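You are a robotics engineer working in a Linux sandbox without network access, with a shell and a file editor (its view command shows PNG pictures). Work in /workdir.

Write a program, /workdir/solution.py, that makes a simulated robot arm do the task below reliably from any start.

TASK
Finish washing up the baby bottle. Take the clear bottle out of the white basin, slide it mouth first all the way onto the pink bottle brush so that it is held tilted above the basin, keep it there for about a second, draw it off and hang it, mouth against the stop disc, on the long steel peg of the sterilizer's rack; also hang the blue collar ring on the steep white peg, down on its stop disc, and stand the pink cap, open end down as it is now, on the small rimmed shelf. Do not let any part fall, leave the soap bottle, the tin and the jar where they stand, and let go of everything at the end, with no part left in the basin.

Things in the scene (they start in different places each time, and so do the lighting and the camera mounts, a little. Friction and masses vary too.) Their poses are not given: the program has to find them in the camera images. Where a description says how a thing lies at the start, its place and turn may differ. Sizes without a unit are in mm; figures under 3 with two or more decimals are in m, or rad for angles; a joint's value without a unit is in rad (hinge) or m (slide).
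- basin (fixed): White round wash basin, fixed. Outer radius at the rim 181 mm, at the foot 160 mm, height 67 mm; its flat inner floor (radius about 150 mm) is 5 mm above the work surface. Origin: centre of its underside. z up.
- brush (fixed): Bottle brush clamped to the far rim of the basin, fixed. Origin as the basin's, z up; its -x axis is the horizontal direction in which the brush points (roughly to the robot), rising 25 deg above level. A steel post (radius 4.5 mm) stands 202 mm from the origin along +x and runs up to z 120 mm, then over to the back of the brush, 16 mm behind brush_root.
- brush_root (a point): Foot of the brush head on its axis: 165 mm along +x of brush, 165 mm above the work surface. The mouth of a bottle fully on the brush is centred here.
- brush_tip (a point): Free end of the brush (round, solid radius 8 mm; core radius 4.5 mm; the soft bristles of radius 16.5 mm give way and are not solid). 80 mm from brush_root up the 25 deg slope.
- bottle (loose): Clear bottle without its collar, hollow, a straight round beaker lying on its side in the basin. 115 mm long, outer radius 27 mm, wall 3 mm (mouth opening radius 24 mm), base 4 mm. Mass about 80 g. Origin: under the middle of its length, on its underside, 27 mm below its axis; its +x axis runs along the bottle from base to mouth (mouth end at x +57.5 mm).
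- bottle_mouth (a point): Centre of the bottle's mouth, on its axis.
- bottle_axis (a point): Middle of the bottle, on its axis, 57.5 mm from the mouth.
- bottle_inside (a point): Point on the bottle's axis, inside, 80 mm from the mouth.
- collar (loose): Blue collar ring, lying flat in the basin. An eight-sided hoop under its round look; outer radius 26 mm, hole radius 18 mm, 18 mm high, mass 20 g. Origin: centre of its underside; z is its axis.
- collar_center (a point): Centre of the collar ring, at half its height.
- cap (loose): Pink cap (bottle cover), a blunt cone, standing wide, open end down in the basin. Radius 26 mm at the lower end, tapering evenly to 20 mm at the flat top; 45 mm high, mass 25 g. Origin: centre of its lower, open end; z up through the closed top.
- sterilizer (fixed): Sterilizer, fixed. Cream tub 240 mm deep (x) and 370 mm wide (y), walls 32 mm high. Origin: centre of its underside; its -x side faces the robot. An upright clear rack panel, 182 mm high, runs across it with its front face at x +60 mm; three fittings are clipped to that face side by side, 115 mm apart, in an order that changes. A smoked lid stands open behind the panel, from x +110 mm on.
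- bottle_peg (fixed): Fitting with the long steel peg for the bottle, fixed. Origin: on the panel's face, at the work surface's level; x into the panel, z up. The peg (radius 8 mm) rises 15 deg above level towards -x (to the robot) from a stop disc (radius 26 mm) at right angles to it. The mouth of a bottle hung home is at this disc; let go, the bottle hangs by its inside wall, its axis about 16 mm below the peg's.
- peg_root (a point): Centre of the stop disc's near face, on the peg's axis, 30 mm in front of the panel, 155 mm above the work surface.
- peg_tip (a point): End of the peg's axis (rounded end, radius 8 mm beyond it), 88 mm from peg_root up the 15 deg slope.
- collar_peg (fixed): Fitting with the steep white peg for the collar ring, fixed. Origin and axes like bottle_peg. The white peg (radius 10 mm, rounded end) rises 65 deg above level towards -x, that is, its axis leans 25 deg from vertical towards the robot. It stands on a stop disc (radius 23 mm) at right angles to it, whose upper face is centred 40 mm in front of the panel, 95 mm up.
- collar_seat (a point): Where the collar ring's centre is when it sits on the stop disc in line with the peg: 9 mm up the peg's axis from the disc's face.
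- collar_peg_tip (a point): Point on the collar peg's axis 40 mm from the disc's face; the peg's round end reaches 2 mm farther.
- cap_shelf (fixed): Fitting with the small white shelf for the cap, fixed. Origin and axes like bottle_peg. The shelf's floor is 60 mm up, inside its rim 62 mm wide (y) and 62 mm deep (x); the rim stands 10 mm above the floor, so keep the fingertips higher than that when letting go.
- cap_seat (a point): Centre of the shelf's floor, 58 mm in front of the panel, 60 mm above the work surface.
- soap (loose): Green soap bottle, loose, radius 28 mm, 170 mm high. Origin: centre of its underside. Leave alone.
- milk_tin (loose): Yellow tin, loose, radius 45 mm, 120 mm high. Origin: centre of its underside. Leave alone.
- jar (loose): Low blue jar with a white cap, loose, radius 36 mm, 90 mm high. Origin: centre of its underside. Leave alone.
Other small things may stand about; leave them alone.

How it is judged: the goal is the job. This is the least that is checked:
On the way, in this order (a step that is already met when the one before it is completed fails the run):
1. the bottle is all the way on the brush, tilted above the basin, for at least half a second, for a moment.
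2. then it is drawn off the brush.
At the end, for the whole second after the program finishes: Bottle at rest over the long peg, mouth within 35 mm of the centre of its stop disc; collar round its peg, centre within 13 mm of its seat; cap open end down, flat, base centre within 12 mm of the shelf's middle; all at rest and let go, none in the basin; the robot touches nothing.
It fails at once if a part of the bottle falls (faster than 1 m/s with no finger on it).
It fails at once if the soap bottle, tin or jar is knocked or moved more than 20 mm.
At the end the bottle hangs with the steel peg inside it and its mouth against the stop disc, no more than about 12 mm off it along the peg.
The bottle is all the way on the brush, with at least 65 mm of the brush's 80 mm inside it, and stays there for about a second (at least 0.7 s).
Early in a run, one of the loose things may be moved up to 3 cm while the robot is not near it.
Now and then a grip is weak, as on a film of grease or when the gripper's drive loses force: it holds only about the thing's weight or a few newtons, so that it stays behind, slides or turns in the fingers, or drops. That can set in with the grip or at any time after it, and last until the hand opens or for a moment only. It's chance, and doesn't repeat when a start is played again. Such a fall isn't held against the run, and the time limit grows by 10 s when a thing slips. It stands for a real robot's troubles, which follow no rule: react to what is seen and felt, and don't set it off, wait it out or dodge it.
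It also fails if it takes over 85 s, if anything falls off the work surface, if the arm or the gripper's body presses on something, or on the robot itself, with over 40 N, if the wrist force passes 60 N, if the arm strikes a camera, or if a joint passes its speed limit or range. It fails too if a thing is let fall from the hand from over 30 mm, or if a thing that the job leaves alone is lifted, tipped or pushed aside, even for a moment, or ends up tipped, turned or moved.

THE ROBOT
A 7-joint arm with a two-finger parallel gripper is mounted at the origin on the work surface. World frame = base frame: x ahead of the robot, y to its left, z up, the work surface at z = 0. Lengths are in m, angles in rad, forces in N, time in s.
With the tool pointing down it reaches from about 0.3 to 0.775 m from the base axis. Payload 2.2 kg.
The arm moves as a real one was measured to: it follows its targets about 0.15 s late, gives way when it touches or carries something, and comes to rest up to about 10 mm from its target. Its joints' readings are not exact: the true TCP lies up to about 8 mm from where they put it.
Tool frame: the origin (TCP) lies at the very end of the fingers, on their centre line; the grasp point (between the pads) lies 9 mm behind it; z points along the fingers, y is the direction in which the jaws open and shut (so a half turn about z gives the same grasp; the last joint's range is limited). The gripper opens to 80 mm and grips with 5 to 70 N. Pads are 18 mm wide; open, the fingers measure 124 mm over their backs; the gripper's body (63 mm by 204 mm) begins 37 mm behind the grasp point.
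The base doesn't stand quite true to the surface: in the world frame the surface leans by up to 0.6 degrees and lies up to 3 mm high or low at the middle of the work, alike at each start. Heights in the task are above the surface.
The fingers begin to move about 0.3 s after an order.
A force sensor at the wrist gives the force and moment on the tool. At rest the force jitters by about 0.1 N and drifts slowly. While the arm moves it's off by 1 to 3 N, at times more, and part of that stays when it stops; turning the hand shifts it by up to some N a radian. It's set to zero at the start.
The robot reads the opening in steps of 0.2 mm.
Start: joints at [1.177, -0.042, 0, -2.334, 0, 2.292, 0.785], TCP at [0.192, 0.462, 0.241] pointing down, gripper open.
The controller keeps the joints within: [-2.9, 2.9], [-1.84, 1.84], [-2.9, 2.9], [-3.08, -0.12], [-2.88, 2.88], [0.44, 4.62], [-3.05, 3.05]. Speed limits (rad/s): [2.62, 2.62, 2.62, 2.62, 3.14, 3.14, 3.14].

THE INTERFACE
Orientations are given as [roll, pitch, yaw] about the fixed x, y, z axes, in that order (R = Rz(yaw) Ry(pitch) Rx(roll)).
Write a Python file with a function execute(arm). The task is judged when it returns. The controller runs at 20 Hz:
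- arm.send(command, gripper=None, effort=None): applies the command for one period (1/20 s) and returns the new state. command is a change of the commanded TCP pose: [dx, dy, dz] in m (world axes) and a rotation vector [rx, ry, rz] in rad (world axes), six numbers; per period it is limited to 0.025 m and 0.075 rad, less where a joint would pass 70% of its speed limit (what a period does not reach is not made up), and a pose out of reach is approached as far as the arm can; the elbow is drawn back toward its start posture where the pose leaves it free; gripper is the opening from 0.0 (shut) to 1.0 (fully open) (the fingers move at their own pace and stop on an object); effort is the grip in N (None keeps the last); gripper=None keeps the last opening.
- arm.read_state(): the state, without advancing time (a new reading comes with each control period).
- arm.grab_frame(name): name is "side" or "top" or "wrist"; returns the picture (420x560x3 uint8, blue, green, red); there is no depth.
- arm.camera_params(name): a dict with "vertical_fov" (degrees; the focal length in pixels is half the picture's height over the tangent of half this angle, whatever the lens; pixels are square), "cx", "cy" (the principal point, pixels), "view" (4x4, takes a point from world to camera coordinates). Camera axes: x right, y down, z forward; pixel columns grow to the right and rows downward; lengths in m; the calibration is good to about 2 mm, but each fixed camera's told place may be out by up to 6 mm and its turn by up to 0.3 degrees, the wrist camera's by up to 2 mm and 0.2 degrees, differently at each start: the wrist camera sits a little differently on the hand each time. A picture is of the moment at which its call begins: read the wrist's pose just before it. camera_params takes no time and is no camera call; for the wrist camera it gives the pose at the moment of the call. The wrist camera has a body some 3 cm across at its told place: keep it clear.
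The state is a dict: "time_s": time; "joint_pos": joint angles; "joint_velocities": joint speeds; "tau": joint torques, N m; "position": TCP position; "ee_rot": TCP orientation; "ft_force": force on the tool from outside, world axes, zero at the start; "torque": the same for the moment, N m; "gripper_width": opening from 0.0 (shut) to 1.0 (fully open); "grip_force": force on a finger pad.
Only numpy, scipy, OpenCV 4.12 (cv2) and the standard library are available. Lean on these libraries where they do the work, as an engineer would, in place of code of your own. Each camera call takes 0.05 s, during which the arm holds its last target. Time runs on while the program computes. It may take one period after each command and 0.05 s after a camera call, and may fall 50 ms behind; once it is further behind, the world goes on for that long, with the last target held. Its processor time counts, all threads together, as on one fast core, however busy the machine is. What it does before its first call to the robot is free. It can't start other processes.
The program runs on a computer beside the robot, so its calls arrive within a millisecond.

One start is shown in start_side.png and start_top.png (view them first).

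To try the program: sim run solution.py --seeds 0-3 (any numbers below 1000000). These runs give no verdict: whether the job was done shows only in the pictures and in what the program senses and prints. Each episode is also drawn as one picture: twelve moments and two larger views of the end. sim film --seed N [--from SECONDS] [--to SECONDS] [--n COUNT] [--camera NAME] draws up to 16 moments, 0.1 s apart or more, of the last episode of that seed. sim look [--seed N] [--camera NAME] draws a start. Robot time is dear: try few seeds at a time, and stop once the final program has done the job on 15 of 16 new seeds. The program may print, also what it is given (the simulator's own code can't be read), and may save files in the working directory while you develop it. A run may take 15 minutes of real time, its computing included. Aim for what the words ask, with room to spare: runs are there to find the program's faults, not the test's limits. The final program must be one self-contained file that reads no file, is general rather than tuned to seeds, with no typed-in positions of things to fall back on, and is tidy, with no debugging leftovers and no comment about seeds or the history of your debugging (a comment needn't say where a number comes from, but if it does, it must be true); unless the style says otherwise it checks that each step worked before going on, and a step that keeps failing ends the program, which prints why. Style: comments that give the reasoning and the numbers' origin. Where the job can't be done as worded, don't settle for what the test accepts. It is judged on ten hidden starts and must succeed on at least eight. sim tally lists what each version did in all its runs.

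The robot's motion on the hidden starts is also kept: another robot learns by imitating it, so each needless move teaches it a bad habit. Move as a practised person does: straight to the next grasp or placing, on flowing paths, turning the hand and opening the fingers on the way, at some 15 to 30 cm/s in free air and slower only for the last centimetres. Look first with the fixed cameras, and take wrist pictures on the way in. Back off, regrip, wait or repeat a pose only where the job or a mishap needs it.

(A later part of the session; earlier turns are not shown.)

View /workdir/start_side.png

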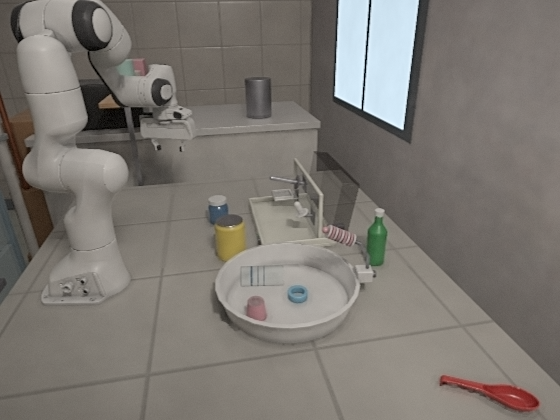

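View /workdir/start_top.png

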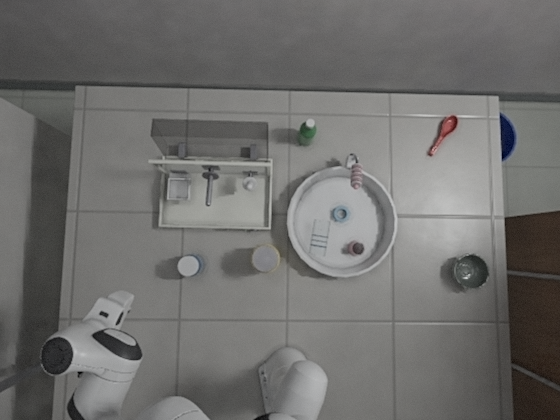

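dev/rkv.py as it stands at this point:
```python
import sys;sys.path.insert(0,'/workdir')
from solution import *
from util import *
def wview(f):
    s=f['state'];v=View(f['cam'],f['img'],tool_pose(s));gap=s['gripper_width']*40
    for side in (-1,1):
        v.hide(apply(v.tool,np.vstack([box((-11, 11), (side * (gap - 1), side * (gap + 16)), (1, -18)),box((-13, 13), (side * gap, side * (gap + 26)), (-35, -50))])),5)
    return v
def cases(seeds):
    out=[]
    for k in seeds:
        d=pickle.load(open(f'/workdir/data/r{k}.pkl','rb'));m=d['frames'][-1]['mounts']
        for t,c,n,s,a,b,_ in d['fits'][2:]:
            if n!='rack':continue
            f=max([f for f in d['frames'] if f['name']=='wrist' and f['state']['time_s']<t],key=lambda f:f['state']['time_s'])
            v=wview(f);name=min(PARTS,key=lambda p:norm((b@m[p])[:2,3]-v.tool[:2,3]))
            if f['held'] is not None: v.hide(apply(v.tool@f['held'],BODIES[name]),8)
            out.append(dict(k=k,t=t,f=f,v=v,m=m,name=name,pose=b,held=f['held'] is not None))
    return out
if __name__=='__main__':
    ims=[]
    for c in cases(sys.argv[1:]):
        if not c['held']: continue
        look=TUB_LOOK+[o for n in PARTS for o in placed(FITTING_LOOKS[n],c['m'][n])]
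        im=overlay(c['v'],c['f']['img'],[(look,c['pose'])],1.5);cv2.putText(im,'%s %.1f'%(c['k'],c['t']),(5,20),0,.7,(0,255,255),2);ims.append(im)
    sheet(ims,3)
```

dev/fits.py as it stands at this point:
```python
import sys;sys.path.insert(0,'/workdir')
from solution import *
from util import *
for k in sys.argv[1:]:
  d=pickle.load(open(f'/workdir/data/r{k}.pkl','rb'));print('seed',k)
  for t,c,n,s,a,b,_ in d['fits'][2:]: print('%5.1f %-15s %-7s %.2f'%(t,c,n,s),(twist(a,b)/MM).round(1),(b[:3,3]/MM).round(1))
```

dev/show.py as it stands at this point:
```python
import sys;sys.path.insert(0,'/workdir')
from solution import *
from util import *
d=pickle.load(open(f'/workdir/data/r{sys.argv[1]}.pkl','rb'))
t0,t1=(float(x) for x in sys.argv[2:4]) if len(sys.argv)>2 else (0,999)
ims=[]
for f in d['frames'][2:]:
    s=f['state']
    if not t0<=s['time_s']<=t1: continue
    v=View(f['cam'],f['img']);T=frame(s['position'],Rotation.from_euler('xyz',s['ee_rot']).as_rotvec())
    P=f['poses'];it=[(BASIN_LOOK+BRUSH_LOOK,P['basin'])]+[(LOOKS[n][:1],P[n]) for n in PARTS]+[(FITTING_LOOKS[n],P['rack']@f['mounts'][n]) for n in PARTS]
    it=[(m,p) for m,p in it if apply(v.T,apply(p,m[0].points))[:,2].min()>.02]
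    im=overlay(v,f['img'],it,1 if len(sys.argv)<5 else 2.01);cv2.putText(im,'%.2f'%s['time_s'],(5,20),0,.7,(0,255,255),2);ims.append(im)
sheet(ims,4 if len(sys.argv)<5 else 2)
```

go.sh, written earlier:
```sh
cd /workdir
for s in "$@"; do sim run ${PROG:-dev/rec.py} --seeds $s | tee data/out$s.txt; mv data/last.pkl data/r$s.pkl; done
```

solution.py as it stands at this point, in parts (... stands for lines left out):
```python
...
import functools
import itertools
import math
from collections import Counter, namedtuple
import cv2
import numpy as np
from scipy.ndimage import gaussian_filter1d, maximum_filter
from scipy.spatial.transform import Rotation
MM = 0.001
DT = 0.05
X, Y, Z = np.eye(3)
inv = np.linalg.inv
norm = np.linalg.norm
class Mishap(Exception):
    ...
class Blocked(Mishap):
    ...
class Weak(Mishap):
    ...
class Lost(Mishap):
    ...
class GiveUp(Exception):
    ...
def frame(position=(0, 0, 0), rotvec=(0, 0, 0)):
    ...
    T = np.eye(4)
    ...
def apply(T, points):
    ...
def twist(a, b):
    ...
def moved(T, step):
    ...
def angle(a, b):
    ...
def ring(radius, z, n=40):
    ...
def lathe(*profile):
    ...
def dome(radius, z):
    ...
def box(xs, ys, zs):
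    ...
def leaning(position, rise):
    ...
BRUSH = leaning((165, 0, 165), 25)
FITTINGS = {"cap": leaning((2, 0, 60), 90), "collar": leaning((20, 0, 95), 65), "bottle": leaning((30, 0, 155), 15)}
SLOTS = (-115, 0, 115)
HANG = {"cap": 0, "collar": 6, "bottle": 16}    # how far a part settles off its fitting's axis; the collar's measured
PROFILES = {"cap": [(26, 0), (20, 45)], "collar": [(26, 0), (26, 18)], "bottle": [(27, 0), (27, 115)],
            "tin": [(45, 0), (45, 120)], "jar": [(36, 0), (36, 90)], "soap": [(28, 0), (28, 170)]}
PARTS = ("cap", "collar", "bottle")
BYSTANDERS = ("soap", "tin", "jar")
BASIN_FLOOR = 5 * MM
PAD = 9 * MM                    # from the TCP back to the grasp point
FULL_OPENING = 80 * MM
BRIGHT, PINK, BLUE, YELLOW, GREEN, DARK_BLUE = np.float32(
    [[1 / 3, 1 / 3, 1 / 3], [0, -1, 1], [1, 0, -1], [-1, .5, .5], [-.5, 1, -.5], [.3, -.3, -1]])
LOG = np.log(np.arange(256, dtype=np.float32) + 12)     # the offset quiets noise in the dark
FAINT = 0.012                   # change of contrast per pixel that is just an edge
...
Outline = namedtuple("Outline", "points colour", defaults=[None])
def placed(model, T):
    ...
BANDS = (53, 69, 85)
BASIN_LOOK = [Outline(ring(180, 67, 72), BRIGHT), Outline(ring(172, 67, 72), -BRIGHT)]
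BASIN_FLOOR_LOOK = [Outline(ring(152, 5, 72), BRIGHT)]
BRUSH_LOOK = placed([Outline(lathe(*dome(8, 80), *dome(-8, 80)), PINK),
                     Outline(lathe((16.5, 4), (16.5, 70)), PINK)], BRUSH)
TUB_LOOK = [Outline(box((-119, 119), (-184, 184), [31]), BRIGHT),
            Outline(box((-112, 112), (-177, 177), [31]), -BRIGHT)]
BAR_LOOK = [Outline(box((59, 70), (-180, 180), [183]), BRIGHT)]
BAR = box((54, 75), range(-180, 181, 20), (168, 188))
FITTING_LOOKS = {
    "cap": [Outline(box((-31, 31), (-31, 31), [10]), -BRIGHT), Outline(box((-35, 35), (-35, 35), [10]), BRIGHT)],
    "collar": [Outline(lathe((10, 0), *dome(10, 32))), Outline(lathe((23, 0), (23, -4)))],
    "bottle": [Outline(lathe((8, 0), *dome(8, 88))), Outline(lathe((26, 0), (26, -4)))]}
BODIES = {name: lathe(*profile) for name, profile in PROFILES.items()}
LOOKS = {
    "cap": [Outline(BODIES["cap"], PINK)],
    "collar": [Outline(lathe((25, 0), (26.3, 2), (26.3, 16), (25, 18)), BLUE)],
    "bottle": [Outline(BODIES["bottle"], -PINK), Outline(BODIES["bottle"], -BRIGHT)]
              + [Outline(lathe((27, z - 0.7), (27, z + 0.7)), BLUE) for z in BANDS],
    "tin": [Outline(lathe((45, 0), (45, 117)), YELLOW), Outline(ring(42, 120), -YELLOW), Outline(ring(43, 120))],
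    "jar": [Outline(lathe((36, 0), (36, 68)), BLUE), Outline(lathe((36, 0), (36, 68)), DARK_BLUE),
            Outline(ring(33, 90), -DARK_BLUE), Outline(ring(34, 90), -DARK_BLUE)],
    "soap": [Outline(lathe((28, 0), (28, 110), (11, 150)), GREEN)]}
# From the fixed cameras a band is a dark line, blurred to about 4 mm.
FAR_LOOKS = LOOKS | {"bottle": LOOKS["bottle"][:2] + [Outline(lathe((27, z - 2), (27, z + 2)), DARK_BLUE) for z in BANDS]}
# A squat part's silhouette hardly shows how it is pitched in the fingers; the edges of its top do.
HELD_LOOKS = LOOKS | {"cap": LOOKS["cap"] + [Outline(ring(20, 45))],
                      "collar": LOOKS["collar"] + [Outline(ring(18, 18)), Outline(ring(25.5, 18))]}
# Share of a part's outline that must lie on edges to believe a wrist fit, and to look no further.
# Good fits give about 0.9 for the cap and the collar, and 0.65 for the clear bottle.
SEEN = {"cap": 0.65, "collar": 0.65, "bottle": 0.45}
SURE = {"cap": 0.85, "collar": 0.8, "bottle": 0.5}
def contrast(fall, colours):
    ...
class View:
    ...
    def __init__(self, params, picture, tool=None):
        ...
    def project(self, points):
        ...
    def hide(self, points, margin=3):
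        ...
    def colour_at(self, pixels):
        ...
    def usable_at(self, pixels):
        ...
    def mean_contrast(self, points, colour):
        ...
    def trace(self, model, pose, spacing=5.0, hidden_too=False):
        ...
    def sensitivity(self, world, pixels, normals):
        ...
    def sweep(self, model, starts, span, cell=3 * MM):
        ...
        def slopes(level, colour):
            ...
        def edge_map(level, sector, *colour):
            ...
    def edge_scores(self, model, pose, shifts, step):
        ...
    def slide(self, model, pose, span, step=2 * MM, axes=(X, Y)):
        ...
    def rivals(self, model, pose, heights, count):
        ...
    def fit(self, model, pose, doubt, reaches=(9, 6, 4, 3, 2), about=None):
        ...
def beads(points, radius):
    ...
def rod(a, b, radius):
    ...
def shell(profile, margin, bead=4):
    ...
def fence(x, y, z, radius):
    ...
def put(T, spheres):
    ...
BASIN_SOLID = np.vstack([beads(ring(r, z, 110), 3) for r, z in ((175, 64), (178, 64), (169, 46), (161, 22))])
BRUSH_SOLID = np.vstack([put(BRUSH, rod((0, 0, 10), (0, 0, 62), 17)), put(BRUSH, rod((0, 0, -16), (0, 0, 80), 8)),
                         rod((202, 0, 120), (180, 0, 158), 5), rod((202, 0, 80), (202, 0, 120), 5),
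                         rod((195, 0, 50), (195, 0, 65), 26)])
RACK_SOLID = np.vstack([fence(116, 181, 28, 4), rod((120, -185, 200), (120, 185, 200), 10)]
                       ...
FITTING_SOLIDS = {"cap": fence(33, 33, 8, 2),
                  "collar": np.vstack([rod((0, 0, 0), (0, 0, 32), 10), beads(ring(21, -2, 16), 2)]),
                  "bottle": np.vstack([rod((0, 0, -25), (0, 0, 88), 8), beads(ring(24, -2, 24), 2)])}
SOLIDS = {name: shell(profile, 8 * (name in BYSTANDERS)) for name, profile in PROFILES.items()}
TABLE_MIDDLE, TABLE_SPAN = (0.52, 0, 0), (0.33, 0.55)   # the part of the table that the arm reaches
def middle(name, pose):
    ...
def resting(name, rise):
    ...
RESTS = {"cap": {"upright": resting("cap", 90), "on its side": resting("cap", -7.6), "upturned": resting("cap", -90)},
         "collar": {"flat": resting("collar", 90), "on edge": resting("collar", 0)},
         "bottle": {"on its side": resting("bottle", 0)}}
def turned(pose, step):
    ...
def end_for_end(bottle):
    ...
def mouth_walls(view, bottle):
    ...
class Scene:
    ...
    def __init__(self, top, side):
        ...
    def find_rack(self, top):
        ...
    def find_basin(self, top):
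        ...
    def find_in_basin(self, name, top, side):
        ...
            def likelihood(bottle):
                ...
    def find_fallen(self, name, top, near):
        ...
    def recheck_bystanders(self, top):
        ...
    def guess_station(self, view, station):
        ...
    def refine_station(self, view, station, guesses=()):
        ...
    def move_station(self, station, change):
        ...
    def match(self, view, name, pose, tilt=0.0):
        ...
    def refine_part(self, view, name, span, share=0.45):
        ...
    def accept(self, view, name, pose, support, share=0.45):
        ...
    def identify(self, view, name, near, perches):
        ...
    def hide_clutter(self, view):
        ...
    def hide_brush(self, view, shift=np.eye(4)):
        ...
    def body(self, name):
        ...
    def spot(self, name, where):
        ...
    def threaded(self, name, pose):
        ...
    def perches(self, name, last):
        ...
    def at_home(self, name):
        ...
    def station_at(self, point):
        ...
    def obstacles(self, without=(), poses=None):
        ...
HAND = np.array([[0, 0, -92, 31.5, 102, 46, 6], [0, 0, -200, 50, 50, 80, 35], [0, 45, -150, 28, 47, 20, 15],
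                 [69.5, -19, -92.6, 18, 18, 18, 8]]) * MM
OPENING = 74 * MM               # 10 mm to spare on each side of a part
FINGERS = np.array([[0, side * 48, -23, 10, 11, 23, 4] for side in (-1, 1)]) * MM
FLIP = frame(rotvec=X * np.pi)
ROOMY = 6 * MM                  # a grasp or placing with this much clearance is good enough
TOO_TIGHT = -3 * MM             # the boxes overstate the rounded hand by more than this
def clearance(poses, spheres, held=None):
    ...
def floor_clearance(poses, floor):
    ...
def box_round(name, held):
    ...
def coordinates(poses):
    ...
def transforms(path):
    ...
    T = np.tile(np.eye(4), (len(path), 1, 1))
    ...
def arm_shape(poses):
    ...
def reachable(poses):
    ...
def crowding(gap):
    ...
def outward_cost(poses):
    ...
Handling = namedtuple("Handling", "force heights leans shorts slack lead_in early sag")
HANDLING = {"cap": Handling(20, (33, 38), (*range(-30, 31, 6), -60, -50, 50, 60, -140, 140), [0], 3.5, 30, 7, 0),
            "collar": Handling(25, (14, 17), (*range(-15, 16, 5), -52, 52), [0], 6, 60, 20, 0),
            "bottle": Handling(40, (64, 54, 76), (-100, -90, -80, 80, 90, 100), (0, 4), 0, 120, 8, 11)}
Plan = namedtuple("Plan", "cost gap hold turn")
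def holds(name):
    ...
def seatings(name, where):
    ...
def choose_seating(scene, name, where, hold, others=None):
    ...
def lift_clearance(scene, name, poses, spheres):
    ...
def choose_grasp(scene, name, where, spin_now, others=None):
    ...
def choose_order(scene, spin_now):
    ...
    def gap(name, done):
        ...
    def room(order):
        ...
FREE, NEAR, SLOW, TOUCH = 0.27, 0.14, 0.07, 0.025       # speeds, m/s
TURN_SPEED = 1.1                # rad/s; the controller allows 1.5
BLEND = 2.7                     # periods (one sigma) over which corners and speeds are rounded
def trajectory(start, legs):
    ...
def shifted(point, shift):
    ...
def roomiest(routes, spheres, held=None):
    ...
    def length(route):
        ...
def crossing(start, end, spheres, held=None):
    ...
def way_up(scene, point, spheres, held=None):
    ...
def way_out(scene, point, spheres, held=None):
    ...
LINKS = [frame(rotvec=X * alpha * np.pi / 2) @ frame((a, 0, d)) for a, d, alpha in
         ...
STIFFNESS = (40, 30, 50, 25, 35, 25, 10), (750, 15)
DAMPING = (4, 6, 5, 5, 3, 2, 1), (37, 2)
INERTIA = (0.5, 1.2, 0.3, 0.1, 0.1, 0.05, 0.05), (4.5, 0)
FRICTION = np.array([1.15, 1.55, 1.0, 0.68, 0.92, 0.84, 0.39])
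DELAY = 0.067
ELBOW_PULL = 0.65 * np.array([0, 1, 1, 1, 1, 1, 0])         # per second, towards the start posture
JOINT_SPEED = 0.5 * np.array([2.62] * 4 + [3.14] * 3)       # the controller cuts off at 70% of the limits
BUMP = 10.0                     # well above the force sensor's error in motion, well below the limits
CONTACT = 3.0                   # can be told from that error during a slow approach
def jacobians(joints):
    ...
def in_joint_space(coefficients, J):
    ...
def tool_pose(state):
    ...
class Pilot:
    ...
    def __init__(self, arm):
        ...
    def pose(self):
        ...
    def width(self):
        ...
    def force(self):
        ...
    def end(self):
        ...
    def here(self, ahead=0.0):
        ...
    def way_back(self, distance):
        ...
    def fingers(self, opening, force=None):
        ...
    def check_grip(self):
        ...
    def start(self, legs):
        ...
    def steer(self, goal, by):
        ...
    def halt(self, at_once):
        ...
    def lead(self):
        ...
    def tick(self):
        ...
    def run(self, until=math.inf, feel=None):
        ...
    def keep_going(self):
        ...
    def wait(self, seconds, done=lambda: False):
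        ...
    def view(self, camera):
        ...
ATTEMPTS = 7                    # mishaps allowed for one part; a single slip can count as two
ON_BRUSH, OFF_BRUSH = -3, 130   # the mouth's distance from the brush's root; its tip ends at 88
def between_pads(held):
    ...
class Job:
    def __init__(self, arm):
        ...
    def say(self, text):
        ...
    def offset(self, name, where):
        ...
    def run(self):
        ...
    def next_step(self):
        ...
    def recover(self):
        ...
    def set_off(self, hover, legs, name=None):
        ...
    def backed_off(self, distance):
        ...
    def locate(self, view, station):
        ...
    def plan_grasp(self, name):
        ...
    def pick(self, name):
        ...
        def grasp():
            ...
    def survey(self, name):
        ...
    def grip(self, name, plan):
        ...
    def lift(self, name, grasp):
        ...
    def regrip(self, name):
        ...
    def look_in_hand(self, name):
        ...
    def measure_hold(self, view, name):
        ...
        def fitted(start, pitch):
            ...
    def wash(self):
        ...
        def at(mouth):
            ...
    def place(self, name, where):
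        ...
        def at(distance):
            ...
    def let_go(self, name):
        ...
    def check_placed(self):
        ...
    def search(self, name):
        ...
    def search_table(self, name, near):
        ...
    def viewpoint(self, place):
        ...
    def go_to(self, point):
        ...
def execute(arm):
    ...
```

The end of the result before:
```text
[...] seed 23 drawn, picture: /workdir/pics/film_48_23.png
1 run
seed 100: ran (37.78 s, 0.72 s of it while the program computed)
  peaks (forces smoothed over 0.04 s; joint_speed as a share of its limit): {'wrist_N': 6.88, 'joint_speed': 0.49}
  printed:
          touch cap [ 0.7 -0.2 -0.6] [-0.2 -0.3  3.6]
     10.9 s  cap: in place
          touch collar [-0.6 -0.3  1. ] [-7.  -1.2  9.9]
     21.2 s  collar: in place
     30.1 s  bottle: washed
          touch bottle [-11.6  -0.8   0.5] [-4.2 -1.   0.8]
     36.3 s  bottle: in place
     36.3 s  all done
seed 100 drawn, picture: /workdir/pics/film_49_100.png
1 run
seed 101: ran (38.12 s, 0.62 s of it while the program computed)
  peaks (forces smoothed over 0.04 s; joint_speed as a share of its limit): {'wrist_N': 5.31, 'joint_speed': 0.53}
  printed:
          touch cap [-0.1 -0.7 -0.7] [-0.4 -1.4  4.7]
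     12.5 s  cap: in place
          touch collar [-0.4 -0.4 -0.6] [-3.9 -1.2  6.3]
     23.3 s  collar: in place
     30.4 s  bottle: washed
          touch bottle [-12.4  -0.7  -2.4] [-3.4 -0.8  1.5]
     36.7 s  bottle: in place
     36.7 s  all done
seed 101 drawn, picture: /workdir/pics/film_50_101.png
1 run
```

```bash
cd /workdir/dev; cat > knock.py <<'E'
from rkv import *
for k in sys.argv[1:]:
    d=pickle.load(open(f'/workdir/data/r{k}.pkl','rb'));ev=[];last=-9
    for c,s,ref,trim,F in d['log']:
        if norm(F)>3.2:
            if s['time_s']-last>.5: ev.append([s['time_s'],0,s['position'].round(2)])
            ev[-1][1]=max(ev[-1][1],norm(F));last=s['time_s']
    P=d['frames'][2]['poses'];mv=[(n,round(norm((b-a)[:2,3])*1e3)) for t,c,n,s,a,b,_ in [] ]
    print(k,' '.join('%.1fs %.1fN %s'%tuple(e) for e in ev))
E
python3 knock.py 3 4 5 6 7 13 23 100 101; cd ..; printf 'cap 1.35 drop\nbottle 1.5 drop\n' > dev/inject.txt; bash dev/go.sh 14;  printf 'collar 2.3 drop\nbottle 6.3 drop\n' > dev/inject.txt; bash dev/go.sh 16; : > dev/inject.txt
```

```text
3 5.8s 3.7N [ 0.42 -0.09  0.04] 10.4s 4.2N [0.55 0.29 0.09] 21.2s 5.9N [0.54 0.41 0.11] 34.5s 4.3N [0.54 0.17 0.16]
4 10.6s 4.5N [0.46 0.46 0.09] 25.4s 11.8N [0.52 0.24 0.11] 37.9s 4.9N [0.45 0.34 0.16]
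5 10.4s 3.7N [0.52 0.32 0.09] 20.3s 13.6N [0.52 0.43 0.11] 34.8s 4.5N [0.5  0.2  0.16]
6 11.2s 4.3N [0.49 0.33 0.09] 21.8s 8.1N [0.52 0.22 0.11] 34.4s 3.9N [0.51 0.1  0.16]
7 6.2s 4.7N [ 0.37 -0.2   0.03] 15.4s 3.7N [0.59 0.17 0.09] 24.8s 6.2N [0.6  0.05 0.11] 38.2s 4.2N [0.56 0.28 0.16]
13 11.2s 5.5N [0.51 0.45 0.09] 22.3s 6.9N [0.57 0.22 0.11] 36.3s 4.3N [0.5  0.32 0.16]
23 10.4s 3.2N [0.55 0.18 0.09] 19.4s 9.3N [0.53 0.3  0.11] 33.4s 3.7N [0.45 0.4  0.16]
100 9.6s 4.9N [0.61 0.18 0.09] 19.9s 12.2N [0.65 0.08 0.1 ] 34.8s 4.4N [0.54 0.28 0.16]
101 11.2s 4.9N [0.59 0.3  0.09] 22.0s 7.5N [0.65 0.07 0.11] 35.1s 4.5N [0.57 0.17 0.16]
seed 14: ran (10.77 s, 0.82 s of it while the program computed)
  peaks (forces smoothed over 0.04 s; joint_speed as a share of its limit): {'wrist_N': 2.87, 'joint_speed': 0.35}
  printed:
          INJECT drop at 7.0 [ 0.407 -0.166  0.183]
      7.3 s  cap: the grip has gone slack
      7.8 s  cap: it slipped out of the fingers
      9.3 s  cap: found
    Stopped: the hand has no room to take the cap as it lies.
seed 14 drawn, picture: /workdir/pics/film_51_14.png
1 run
seed 16: ran (63.02 s, 1.92 s of it while the program computed)
  peaks (forces smoothed over 0.04 s; joint_speed as a share of its limit): {'wrist_N': 5.79, 'joint_speed': 0.46}
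  printed:
          touch cap [ 0.5 -0.6 -1. ] [-0.6 -0.6  3.1]
     13.6 s  cap: in place
          INJECT drop at 20.3 [ 0.55  -0.009  0.254]
     20.7 s  collar: the grip has gone slack
     21.3 s  collar: it slipped out of the fingers
     28.6 s  collar: found
     31.6 s  collar: the grip has gone slack
          touch collar [  -9.3 -390.1 -103.9] [-0.1 -0.  -0.2]
          touch collar [ 0.2 -0.1  2.9] [-1.5 -0.2  2.9]
     40.5 s  collar: in place
     48.9 s  bottle: washed
          INJECT drop at 51.5 [0.429 0.018 0.223]
     51.8 s  bottle: the grip has gone slack
     52.3 s  bottle: it slipped out of the fingers
    Stopped: the bottle is nowhere to be found within reach.
seed 16 drawn, picture: /workdir/pics/film_52_16.png
1 run
```

```bash
cd /workdir/dev; python3 fits.py 14 | awk '$1>9' | sort -k4,4nr | head -4; python3 show.py 14 7 39; cp ../pics/t.png ../pics/t2.png; python3 show.py 16 51.5 70; python3 fits.py 16 | awk '$1>52' | grep identify | sort -k4,4nr | head
```

View /workdir/pics/t2.png

View /workdir/pics/t.png

View /workdir/pics/film_52_16.png

```text
  9.3 identify        cap     1.00 [  0.3  -1.3   0.6   0.    0.  -97.7] [ 549.7 -116.8   32.8]
  9.3 identify        cap     1.00 [  0.6  -1.3  -0.2  24.    7.2 -94.7] [ 550.  -116.8   32.1]
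  9.3 identify        cap     1.00 [  4.2   5.3   0.1 -12.7  23.  240.8] [ 549.7 -116.8   32.4]
  9.3 identify        cap     1.00 [  4.2   5.3   0.5   0.    0.  243.3] [ 549.7 -116.9   32.7]
 61.3 identify        bottle  0.28 [ 3.3 -1.3 -0.4 -0.   0.  49. ] [358.9 128.7  35.3]
 61.3 identify        bottle  0.28 [ 5.6 -1.6  8.9  0.  -0.  51.5] [349.5 150.9  44.5]
 53.8 identify        bottle  0.27 [ -3.1   2.1   2.   -0.    0.  -24.3] [367.8 129.5  42.3]
 61.3 identify        bottle  0.27 [   2.1    0.7    0.5   53.1 -103.8    0.7] [345.9 153.2  36.2]
 61.3 identify        bottle  0.26 [  3.8  -1.9   1.3 -23.1   1.3  56. ] [359.3 128.2  36.9]
 61.4 identify        bottle  0.26 [  2.7   1.2  -2.   53.6 -31.5  12.7] [339.5 131.9  33.7]
 61.4 identify        bottle  0.26 [ 3.1 -1.   1.4 -0.   0.  47.1] [339.8 129.7  37.1]
 53.8 identify        bottle  0.25 [ -3.9   2.1   2.5   1.1  -4.3 -34.2] [367.  129.5  42.7]
 53.8 identify        bottle  0.25 [ 0.4  0.1  2.   0.   0.  -0.4] [399.  130.   42.3]
 61.4 identify        bottle  0.25 [  1.1  -0.    9.1  94.    9.6 -11.2] [387.6 283.8  44.8]
```

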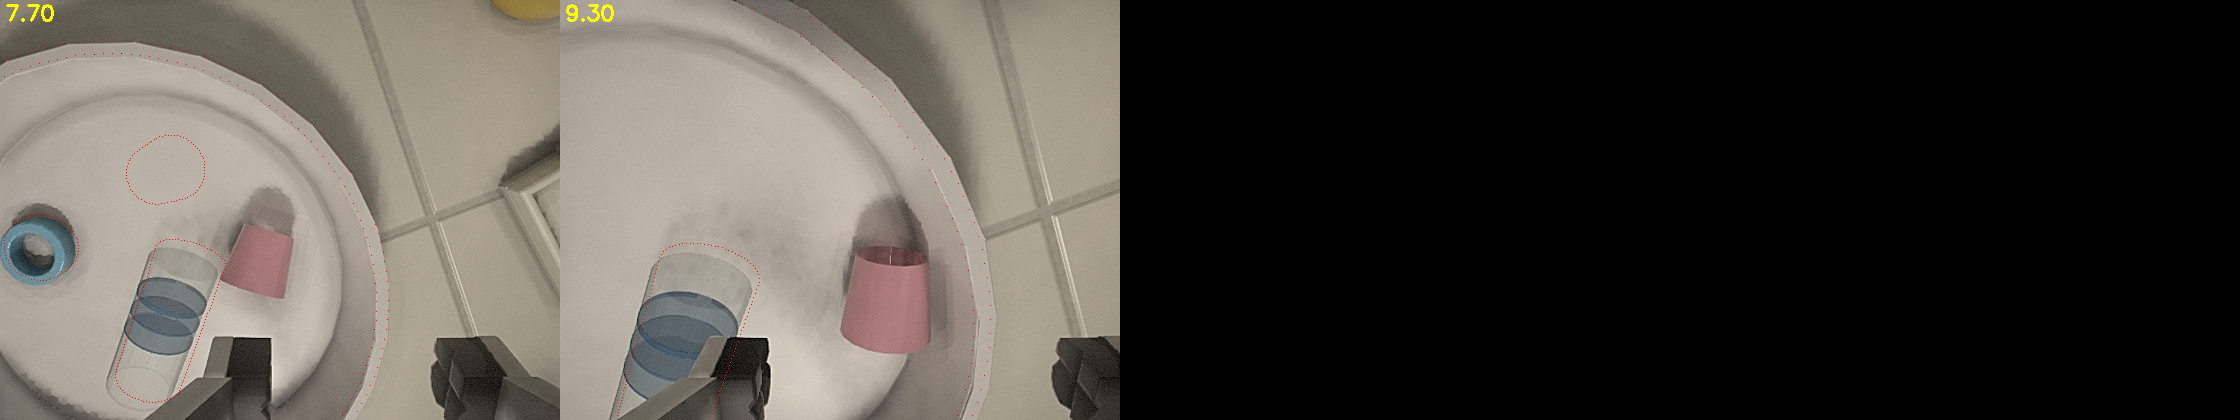

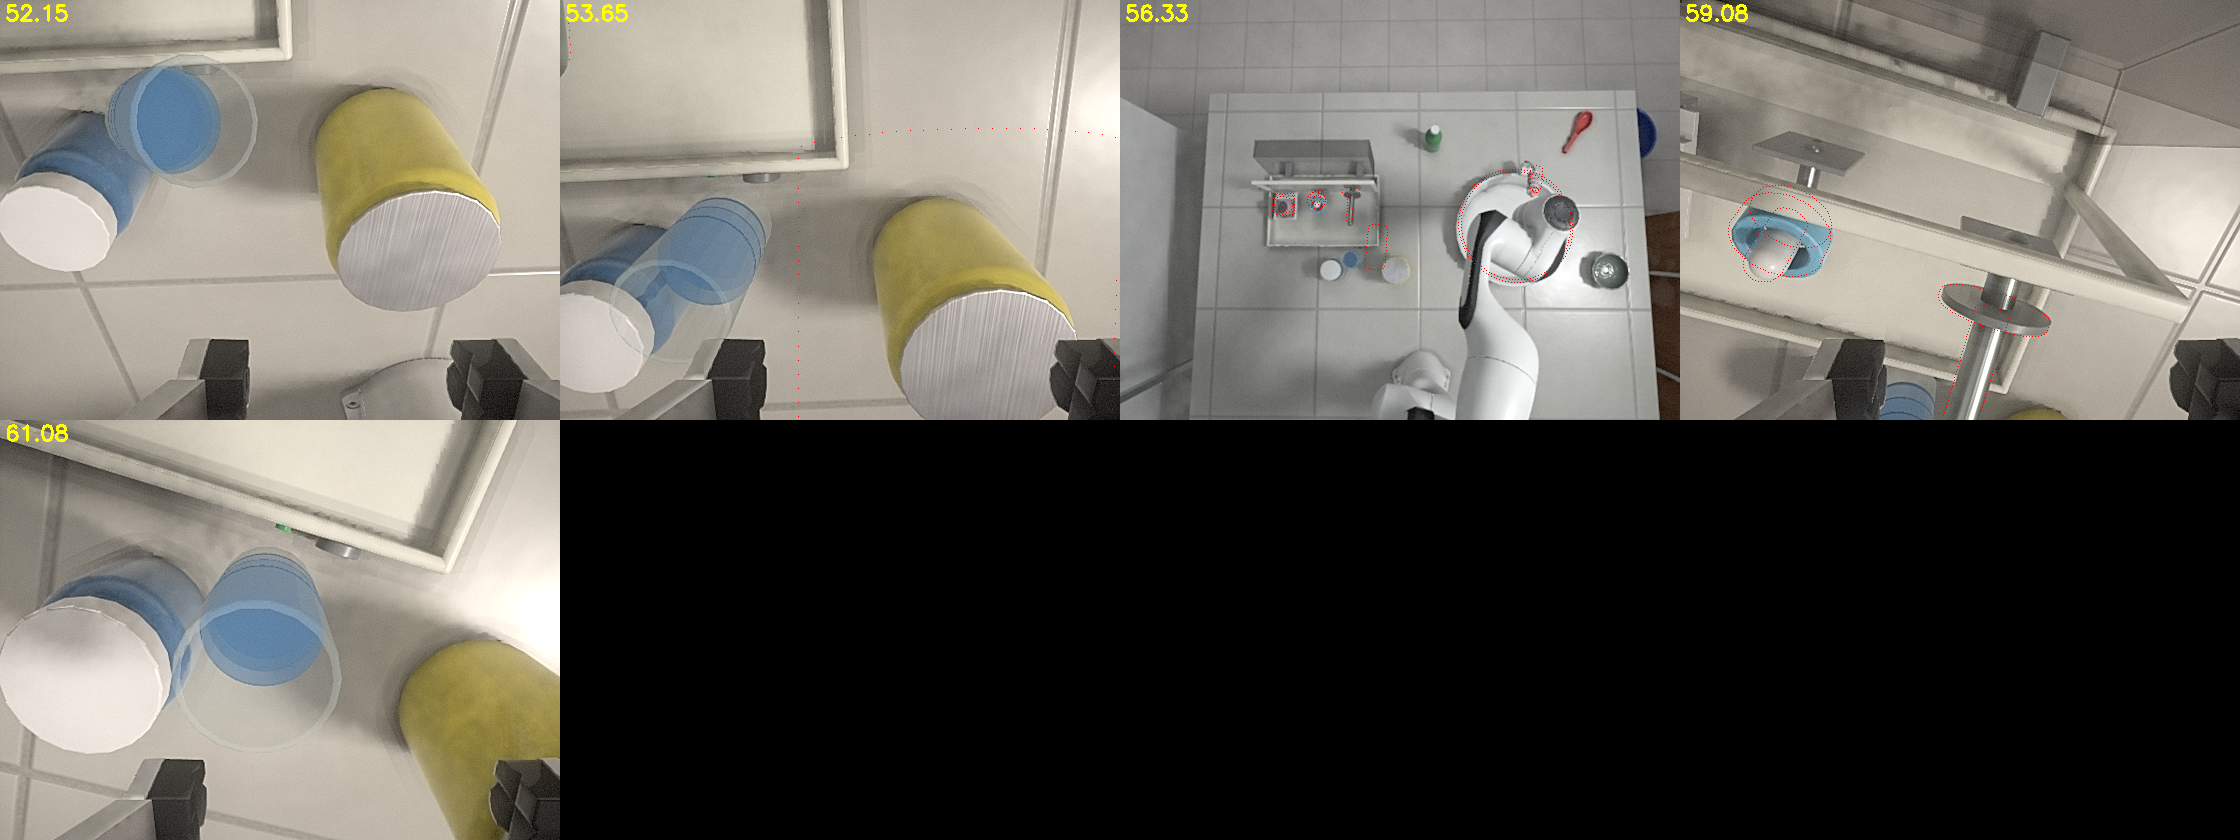

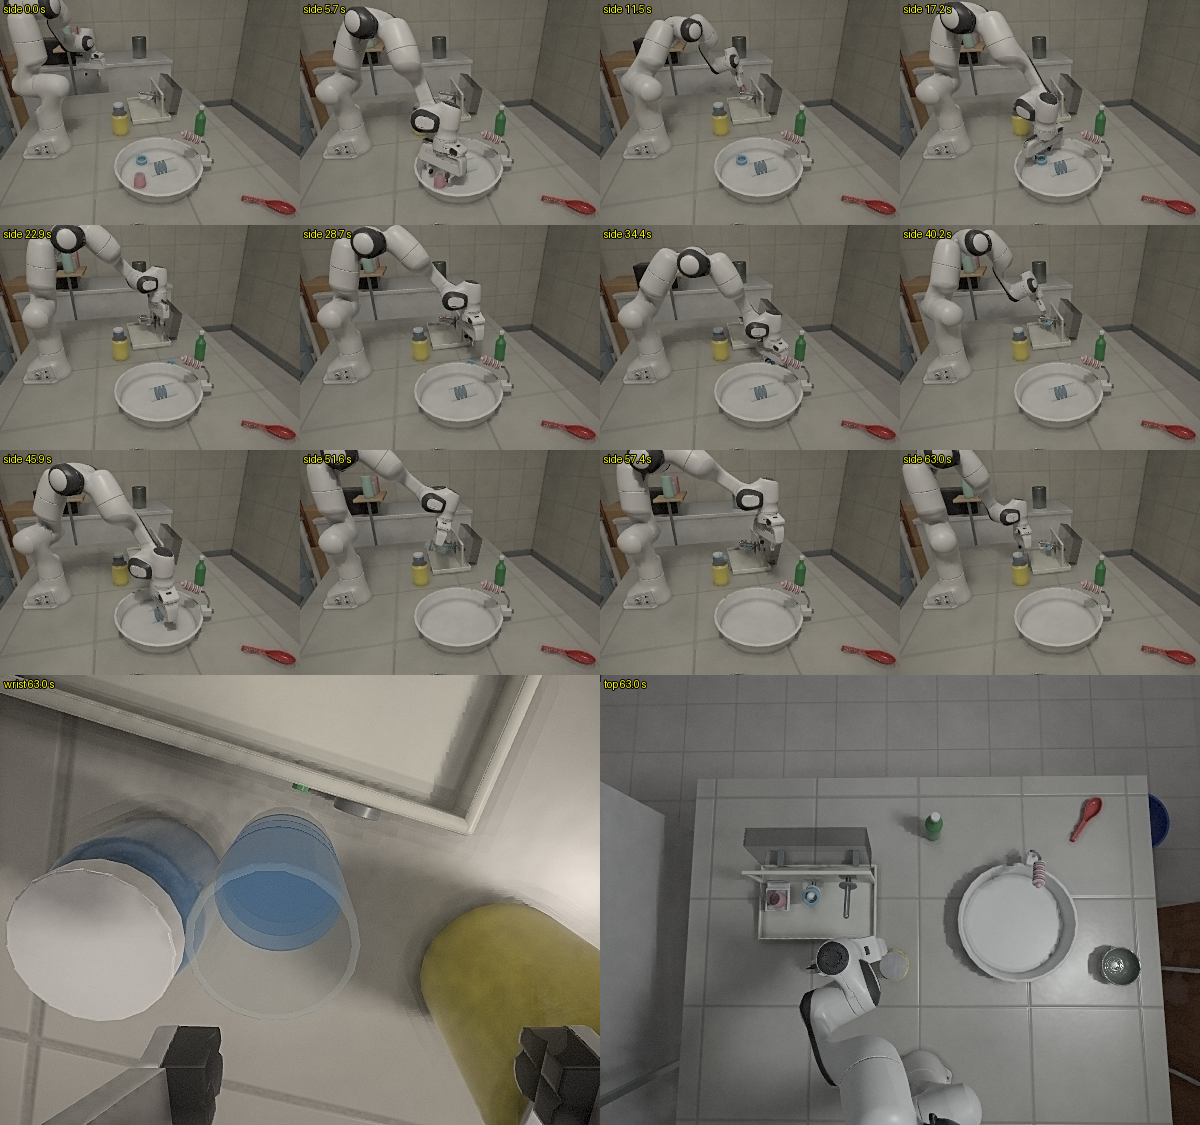

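```bash
cd /workdir && python3 - <<'E'
s=open('solution.py').read()
a='''FAR_LOOKS = LOOKS | {"bottle": LOOKS["bottle"][:2] + [Outline(lathe((27, z - 2), (27, z + 2)), DARK_BLUE) for z in BANDS]}'''
assert a in s
s=s.replace(a,'''FAR_LOOKS = LOOKS | {"bottle": LOOKS["bottle"][:2]
                     + [Outline(lathe((27, z - 2), (27, z + 2)), DARK_BLUE) for z in BANDS]}''')
open('solution.py','w').write(s)
E
sed -n '1,45p;95,165p' solution.py; sed -n '/^class Scene/,/^# -* planning/p' solution.py; grep -n -i "seed\|debug\|todo:\|xxx" solution.py
```

```text
"""Wash a baby bottle on its brush and put bottle, collar and cap away on the sterilizer's rack.

The overhead camera finds everything by matching outline models to edges. The wrist camera refines
each pose on the way in; as its pose comes from the joint readings, their error drops out. Grasps
and routes are picked for clearance against a model of the scene. Sizes in the tables are in mm and
come from the task's description unless marked as measured; all else is in m, rad, N and s.
"""
import functools
import itertools
import math
from collections import Counter, namedtuple

import cv2
import numpy as np
from scipy.ndimage import gaussian_filter1d, maximum_filter
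from scipy.spatial.transform import Rotation

MM = 0.001
DT = 0.05
X, Y, Z = np.eye(3)
inv = np.linalg.inv
norm = np.linalg.norm


class Mishap(Exception):
    """A step did not work; it can be tried again."""


class Blocked(Mishap):
    """The hand, or what it holds, ran into something."""


class Weak(Mishap):
    """The grip has gone slack, or the part has shifted in it."""


class Lost(Mishap):
    """The part is not in the hand, and has to be looked for."""


class GiveUp(Exception):
    """The job cannot go on."""


# ------------------------------------------------------------------------------------- geometry


# Every part has its origin in the middle of its open end and z along its axis; every fitting has
# its origin on its stop and z towards its free end. So a part is home where the two frames meet.
BRUSH = leaning((165, 0, 165), 25)
FITTINGS = {"cap": leaning((2, 0, 60), 90), "collar": leaning((20, 0, 95), 65), "bottle": leaning((30, 0, 155), 15)}
SLOTS = (-115, 0, 115)
HANG = {"cap": 0, "collar": 6, "bottle": 16}    # how far a part settles off its fitting's axis; the collar's measured
PROFILES = {"cap": [(26, 0), (20, 45)], "collar": [(26, 0), (26, 18)], "bottle": [(27, 0), (27, 115)],
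            "tin": [(45, 0), (45, 120)], "jar": [(36, 0), (36, 90)], "soap": [(28, 0), (28, 170)]}
PARTS = ("cap", "collar", "bottle")
BYSTANDERS = ("soap", "tin", "jar")
BASIN_FLOOR = 5 * MM
PAD = 9 * MM                    # from the TCP back to the grasp point
FULL_OPENING = 80 * MM


# --------------------------------------------------------------------------------------- vision

# Contrasts in log(B, G, R); all but the first hardly change with light and shade.
BRIGHT, PINK, BLUE, YELLOW, GREEN, DARK_BLUE = np.float32(
    [[1 / 3, 1 / 3, 1 / 3], [0, -1, 1], [1, 0, -1], [-1, .5, .5], [-.5, 1, -.5], [.3, -.3, -1]])
LOG = np.log(np.arange(256, dtype=np.float32) + 12)     # the offset quiets noise in the dark
FAINT = 0.012                   # change of contrast per pixel that is just an edge

# The silhouette of a convex set of points; `colour` is the contrast that is higher inside it than
# outside, or None for a step in brightness either way. A model is a list of outlines.
Outline = namedtuple("Outline", "points colour", defaults=[None])


def placed(model, T):
    return [Outline(apply(T, o.points), o.colour) for o in model]


# Rim widths, the edge of the basin's floor, the rack's top bar and the bottle's three blue bands are
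# measured from pictures.
BANDS = (53, 69, 85)
BASIN_LOOK = [Outline(ring(180, 67, 72), BRIGHT), Outline(ring(172, 67, 72), -BRIGHT)]
BASIN_FLOOR_LOOK = [Outline(ring(152, 5, 72), BRIGHT)]
BRUSH_LOOK = placed([Outline(lathe(*dome(8, 80), *dome(-8, 80)), PINK),
                     Outline(lathe((16.5, 4), (16.5, 70)), PINK)], BRUSH)
TUB_LOOK = [Outline(box((-119, 119), (-184, 184), [31]), BRIGHT),
            Outline(box((-112, 112), (-177, 177), [31]), -BRIGHT)]
BAR_LOOK = [Outline(box((59, 70), (-180, 180), [183]), BRIGHT)]
BAR = box((54, 75), range(-180, 181, 20), (168, 188))
FITTING_LOOKS = {
    "cap": [Outline(box((-31, 31), (-31, 31), [10]), -BRIGHT), Outline(box((-35, 35), (-35, 35), [10]), BRIGHT)],
    "collar": [Outline(lathe((10, 0), *dome(10, 32))), Outline(lathe((23, 0), (23, -4)))],
    "bottle": [Outline(lathe((8, 0), *dome(8, 88))), Outline(lathe((26, 0), (26, -4)))]}
BODIES = {name: lathe(*profile) for name, profile in PROFILES.items()}
LOOKS = {
    "cap": [Outline(BODIES["cap"], PINK)],
    "collar": [Outline(lathe((25, 0), (26.3, 2), (26.3, 16), (25, 18)), BLUE)],
    "bottle": [Outline(BODIES["bottle"], -PINK), Outline(BODIES["bottle"], -BRIGHT)]
              + [Outline(lathe((27, z - 0.7), (27, z + 0.7)), BLUE) for z in BANDS],
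    "tin": [Outline(lathe((45, 0), (45, 117)), YELLOW), Outline(ring(42, 120), -YELLOW), Outline(ring(43, 120))],
    "jar": [Outline(lathe((36, 0), (36, 68)), BLUE), Outline(lathe((36, 0), (36, 68)), DARK_BLUE),
            Outline(ring(33, 90), -DARK_BLUE), Outline(ring(34, 90), -DARK_BLUE)],
    "soap": [Outline(lathe((28, 0), (28, 110), (11, 150)), GREEN)]}
# From the fixed cameras a band is a dark line, blurred to about 4 mm.
FAR_LOOKS = LOOKS | {"bottle": LOOKS["bottle"][:2]
                     + [Outline(lathe((27, z - 2), (27, z + 2)), DARK_BLUE) for z in BANDS]}
# A squat part's silhouette hardly shows how it is pitched in the fingers; the edges of its top do.
HELD_LOOKS = LOOKS | {"cap": LOOKS["cap"] + [Outline(ring(20, 45))],
                      "collar": LOOKS["collar"] + [Outline(ring(18, 18)), Outline(ring(25.5, 18))]}
# Share of a part's outline that must lie on edges to believe a wrist fit, and to look no further.
# Good fits give about 0.9 for the cap and the collar, and 0.65 for the clear bottle.
SEEN = {"cap": 0.65, "collar": 0.65, "bottle": 0.45}
SURE = {"cap": 0.85, "collar": 0.8, "bottle": 0.5}


class Scene:
    """Where everything is: poses by name, as the joint readings would put them."""

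    def __init__(self, top, side):
        self.poses = {}
        self.near_looks = {"basin": BASIN_LOOK + BASIN_FLOOR_LOOK}      # the stations as the wrist camera sees them
        self.find_rack(top)
        self.find_basin(top)
        self.hide_brush(top)
        for name in PARTS:
            self.find_in_basin(name, top, side)
        top.hide(apply(self.poses["basin"], BASIN_LOOK[0].points), 1)
        top.hide(apply(self.poses["rack"], TUB_LOOK[0].points), 1)
        for name in BYSTANDERS:
            self.poses[name], _ = top.sweep(LOOKS[name], [frame(TABLE_MIDDLE)], TABLE_SPAN)
            top.hide(self.body(name))
        self.from_above = dict(self.poses)      # as the overhead camera has them

    def find_rack(self, top):
        starts = [frame(TABLE_MIDDLE, Z * a) for a in np.radians(np.arange(-36, 37, 2))]
        rack, score = top.sweep(TUB_LOOK + BAR_LOOK, starts, TABLE_SPAN)
        if score < 0.3:
            raise GiveUp("the sterilizer is not in view")
        rack, _ = top.fit(TUB_LOOK + BAR_LOOK, rack, (0.01, 0.01, 0.003, 0, 0, 0.05), (3, 2, 2))
        options = {(name, y): frame(Y * y * MM) @ FITTINGS[name] for name in PARTS for y in SLOTS}
        scores = {key: top.slide(FITTING_LOOKS[key[0]], rack @ T, 3 * MM, 1.5 * MM)[1] for key, T in options.items()}
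        order = max(itertools.permutations(SLOTS), key=lambda ys: sum(scores[key] for key in zip(PARTS, ys)))
        self.mounts = {name: options[name, y] for name, y in zip(PARTS, order)}
        self.near_looks["rack"] = TUB_LOOK + [o for n in PARTS for o in placed(FITTING_LOOKS[n], self.mounts[n])]
        self.poses["rack"] = rack

    def find_basin(self, top):
        basin, score = top.sweep(BASIN_LOOK, [frame(TABLE_MIDDLE)], TABLE_SPAN)
        if score < 0.3:
            raise GiveUp("the basin is not in view")
        basin, _ = top.fit(BASIN_LOOK, basin, (0.01, 0.01, 0.003, 0, 0, 0), (3, 2, 2))
        axis = apply(BRUSH, box([0], [0], range(5, 81, 5)))
        turns = [basin @ frame(rotvec=Z * a) for a in np.radians(np.arange(-90, 90))]
        pink = [top.mean_contrast(apply(T, axis), PINK) for T in turns]
        self.poses["basin"] = turns[np.argmax(gaussian_filter1d(pink, 2))]

    def find_in_basin(self, name, top, side):
        floor = self.spot(name, "basin")
        starts = [floor @ pose for pose in turned(next(iter(RESTS[name].values())), 5)]
        pose, score = top.sweep(FAR_LOOKS[name], starts, (0.125, 0.125))
        if score < 0.15:
            raise GiveUp(f"the {name} is not in the basin")
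        if name == "bottle":
            # The bands fit either way round. Near the wall the lines are faint, but there the
            # wrong way round would reach beyond the basin's floor.
            def likelihood(bottle):
                beyond = norm((apply(bottle, BODIES[name]) - floor[:3, 3])[:, :2], axis=1).max() - 0.155
                return mouth_walls(top, bottle) + mouth_walls(side, bottle) - 2 * max(beyond, 0)
            pose = max(pose, end_for_end(pose), key=likelihood)
        self.poses[name] = pose
        top.hide(self.body(name))

    def find_fallen(self, name, top, near):
        """Places on the table where a dropped part may be, the likeliest first."""
        to_above = self.from_above["basin"] @ inv(self.poses["basin"])
        self.hide_brush(top, to_above)
        for other in set(PARTS + BYSTANDERS) - {name}:
            top.hide(apply(to_above, self.body(other)), 4)
        rests = [pose for rest in RESTS[name].values() for pose in turned(rest, 10 if name == "bottle" else 45)]
        for centre, span in ((near, (0.2, 0.25)), (near, (0.2, 0.25)), (TABLE_MIDDLE, TABLE_SPAN)):
            pose, _ = top.sweep(FAR_LOOKS[name], [frame((*centre[:2], BASIN_FLOOR)) @ rest for rest in rests], span)
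            top.hide(apply(pose, BODIES[name]))
            yield apply(inv(to_above), middle(name, pose))

    def recheck_bystanders(self, top):
        """Follow any bystander that someone has moved since the first look."""
        for name in BYSTANDERS:
            _, there = top.slide(LOOKS[name], self.from_above[name], 4 * MM)
            pose, score = top.slide(LOOKS[name], self.from_above[name], 36 * MM, 3 * MM)
            if score > max(0.24, 1.2 * there):
                self.poses[name] = pose @ inv(self.from_above[name]) @ self.poses[name]
                self.from_above[name] = pose

    def guess_station(self, view, station):
        """Poses of the "basin" or the "rack" that may match a wrist picture.

        The overhead camera and the joint readings disagree by up to 20 mm.
        """
        self.hide_clutter(view)
        heights, count = ([0], 2) if station == "basin" else (range(-10, 11, 5), 4)
        return view.rivals(self.near_looks[station], self.poses[station], heights, count)

    def refine_station(self, view, station, guesses=()):
        """Improve a station's pose from a wrist picture, starting from where it is and from any guesses."""
        self.hide_clutter(view)
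        look = self.near_looks[station]
        # The farther off a guess is, the better it must fit to be believed; most so for the basin,
        # whose edges are soft and all alike.
        doubt, per_mm = {"basin": ((0.005, 0.005, 0.002, 0, 0, 0), 0.02),
                         "rack": ((0.005, 0.005, 0.005, 0.002, 0.002, 0.01), 0.006)}[station]
        was = self.poses[station]
        pose, support = max((view.fit(look, guess, doubt, (7, 4, 3, 2)) for guess in (was, *guesses)),
                            key=lambda fit: fit[1] - min(per_mm * norm((fit[0] - was)[:3, 3]) / MM, 0.15))
        # A short piece of rim says too little about where along itself it is.
        if support < 0.55 or len(view.trace(look, pose)[0]) < 55:
            return False
        self.move_station(station, pose @ inv(was))
        return True

    def move_station(self, station, change):
        """Correct a station's pose, and those of the things near it alike."""
        near = [name for name in PARTS + BYSTANDERS if self.station_at(self.poses[name][:3, 3]) == station]
        for name in near + [station]:
            self.poses[name] = change @ self.poses[name]

    def match(self, view, name, pose, tilt=0.0):
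        """Fit a part at rest to a wrist picture, from a pose within a few millimetres of it."""
        doubt = (0.01, 0.01, 0.004, tilt, tilt, 0.15 * (abs(pose[2, 2]) < 0.8))
        return view.fit(LOOKS[name], pose, doubt, (14, 9, 6, 4, 3, 2), frame(middle(name, pose)))

    def refine_part(self, view, name, span, share=0.45):
        """Improve a part's pose from a wrist picture, if it shows within `span` of where it was."""
        start, _ = view.slide(LOOKS[name], self.poses[name], span, 3 * MM)
        return self.accept(view, name, *self.match(view, name, start), share)

    def accept(self, view, name, pose, support, share=0.45):
        """Believe a part's fitted pose if it lies on edges and this share of its outline is in view."""
        seen, whole = (len(view.trace(LOOKS[name], pose, hidden_too=both)[0]) for both in (False, True))
        if support < SEEN[name] or seen < share * whole:
            return False
        self.poses[name] = pose
        return True

    def identify(self, view, name, near, perches):
        """Find a part in a wrist picture however it has come to rest: near a point, or on a perch."""
        self.hide_brush(view)
        for other in set(PARTS + BYSTANDERS) - {name}:
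            view.hide(self.body(other))
        floor = frame((*near[:2], self.poses[self.station_at(near)][2, 3] + BASIN_FLOOR))
        slid = [view.slide(LOOKS[name], floor @ pose, 0.06, 4 * MM) for rest in RESTS[name].values()
                for pose in turned(rest, 12 if name == "bottle" else 20)]
        guesses = [pose for pose, _ in sorted(slid, key=lambda s: -s[1])[:8]]
        if name == "bottle":
            guesses += [end_for_end(pose) for pose in guesses[:3]]
        guesses += [view.slide(LOOKS[name], pose, 12 * MM, 3 * MM)[0] for pose in perches]
        # It may lean on something, but believe that only if it fits clearly better than lying level.
        fits = [(*self.match(view, name, pose, tilt), 0.4 * tilt) for pose in guesses for tilt in (0, 0.2)]
        pose, support, _ = max(fits, key=lambda f: f[1] - f[2])
        return self.accept(view, name, pose, support)

    def hide_clutter(self, view):
        """Mask what covers the rack's edges in a wrist picture."""
        view.hide(apply(self.poses["rack"], BAR))
        for name in ("cap", "collar"):
            if self.station_at(self.poses[name][:3, 3]) == "rack":
                view.hide(self.body(name), 5)

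    def hide_brush(self, view, shift=np.eye(4)):
        for outline in BRUSH_LOOK:
            view.hide(apply(shift @ self.poses["basin"], outline.points), 2)

    def body(self, name):
        return apply(self.poses[name], BODIES[name])

    def spot(self, name, where):
        """Frame of a place where a part can be put: its "fitting", the "brush" or the "basin"'s floor."""
        if where == "fitting":
            return self.poses["rack"] @ self.mounts[name]
        return self.poses["basin"] @ (BRUSH if where == "brush" else frame(Z * BASIN_FLOOR))

    def threaded(self, name, pose):
        """What a part in this pose is threaded on: its "fitting", the "brush", or None."""
        for where, length in {"collar": [("fitting", 40)], "bottle": [("fitting", 96), ("brush", 88)]}.get(name, []):
            on = inv(self.spot(name, where)) @ pose
            if norm(on[:2, 3]) < 22 * MM and -30 * MM < on[2, 3] < length * MM and on[2, 2] > 0.8:
                return where
        return None

    def perches(self, name, last):
        """Poses on a fitting or the brush in which a part last seen near one may have been caught."""
        places, depths = (("fitting", "brush"), range(-20, 61, 8)) if name == "bottle" else (("fitting",), (0, 10, 20))
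        return [spot @ frame(np.array((-HANG[name], 0, depth)) * MM) for spot in (self.spot(name, p) for p in places)
                if norm((inv(spot) @ last)[:3, 3]) < 0.1 for depth in depths]

    def at_home(self, name):
        """Whether a part sits on its fitting. Round its peg and this low, the collar can only be on its disc."""
        on = inv(self.spot(name, "fitting")) @ self.poses[name]
        if name == "collar":
            return norm(middle(name, on) - Z * 9 * MM) < 15 * MM
        sideways, along, tilt = {"cap": (9, 5, 0.12), "bottle": (24, 9, 0.3)}[name]
        return norm(on[:2, 3]) < sideways * MM and abs(on[2, 3]) < along * MM and angle(on[:3, 2], Z) < tilt

    def station_at(self, point):
        return min(("basin", "rack"), key=lambda s: norm(self.poses[s][:2, 3] - point[:2]))

    def obstacles(self, without=(), poses=None):
        poses = self.poses | (poses or {})
        clouds = {"basin": put(poses["basin"], BASIN_SOLID), "brush": put(poses["basin"], BRUSH_SOLID),
                  "rack": put(poses["rack"], RACK_SOLID)}
        clouds |= {name + " fitting": put(self.spot(name, "fitting"), FITTING_SOLIDS[name]) for name in PARTS}
        clouds |= {name: put(poses[name], SOLIDS[name]) for name in SOLIDS}
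        return np.vstack([cloud for name, cloud in clouds.items() if name not in without])


# ------------------------------------------------------------------------------------- planning
```

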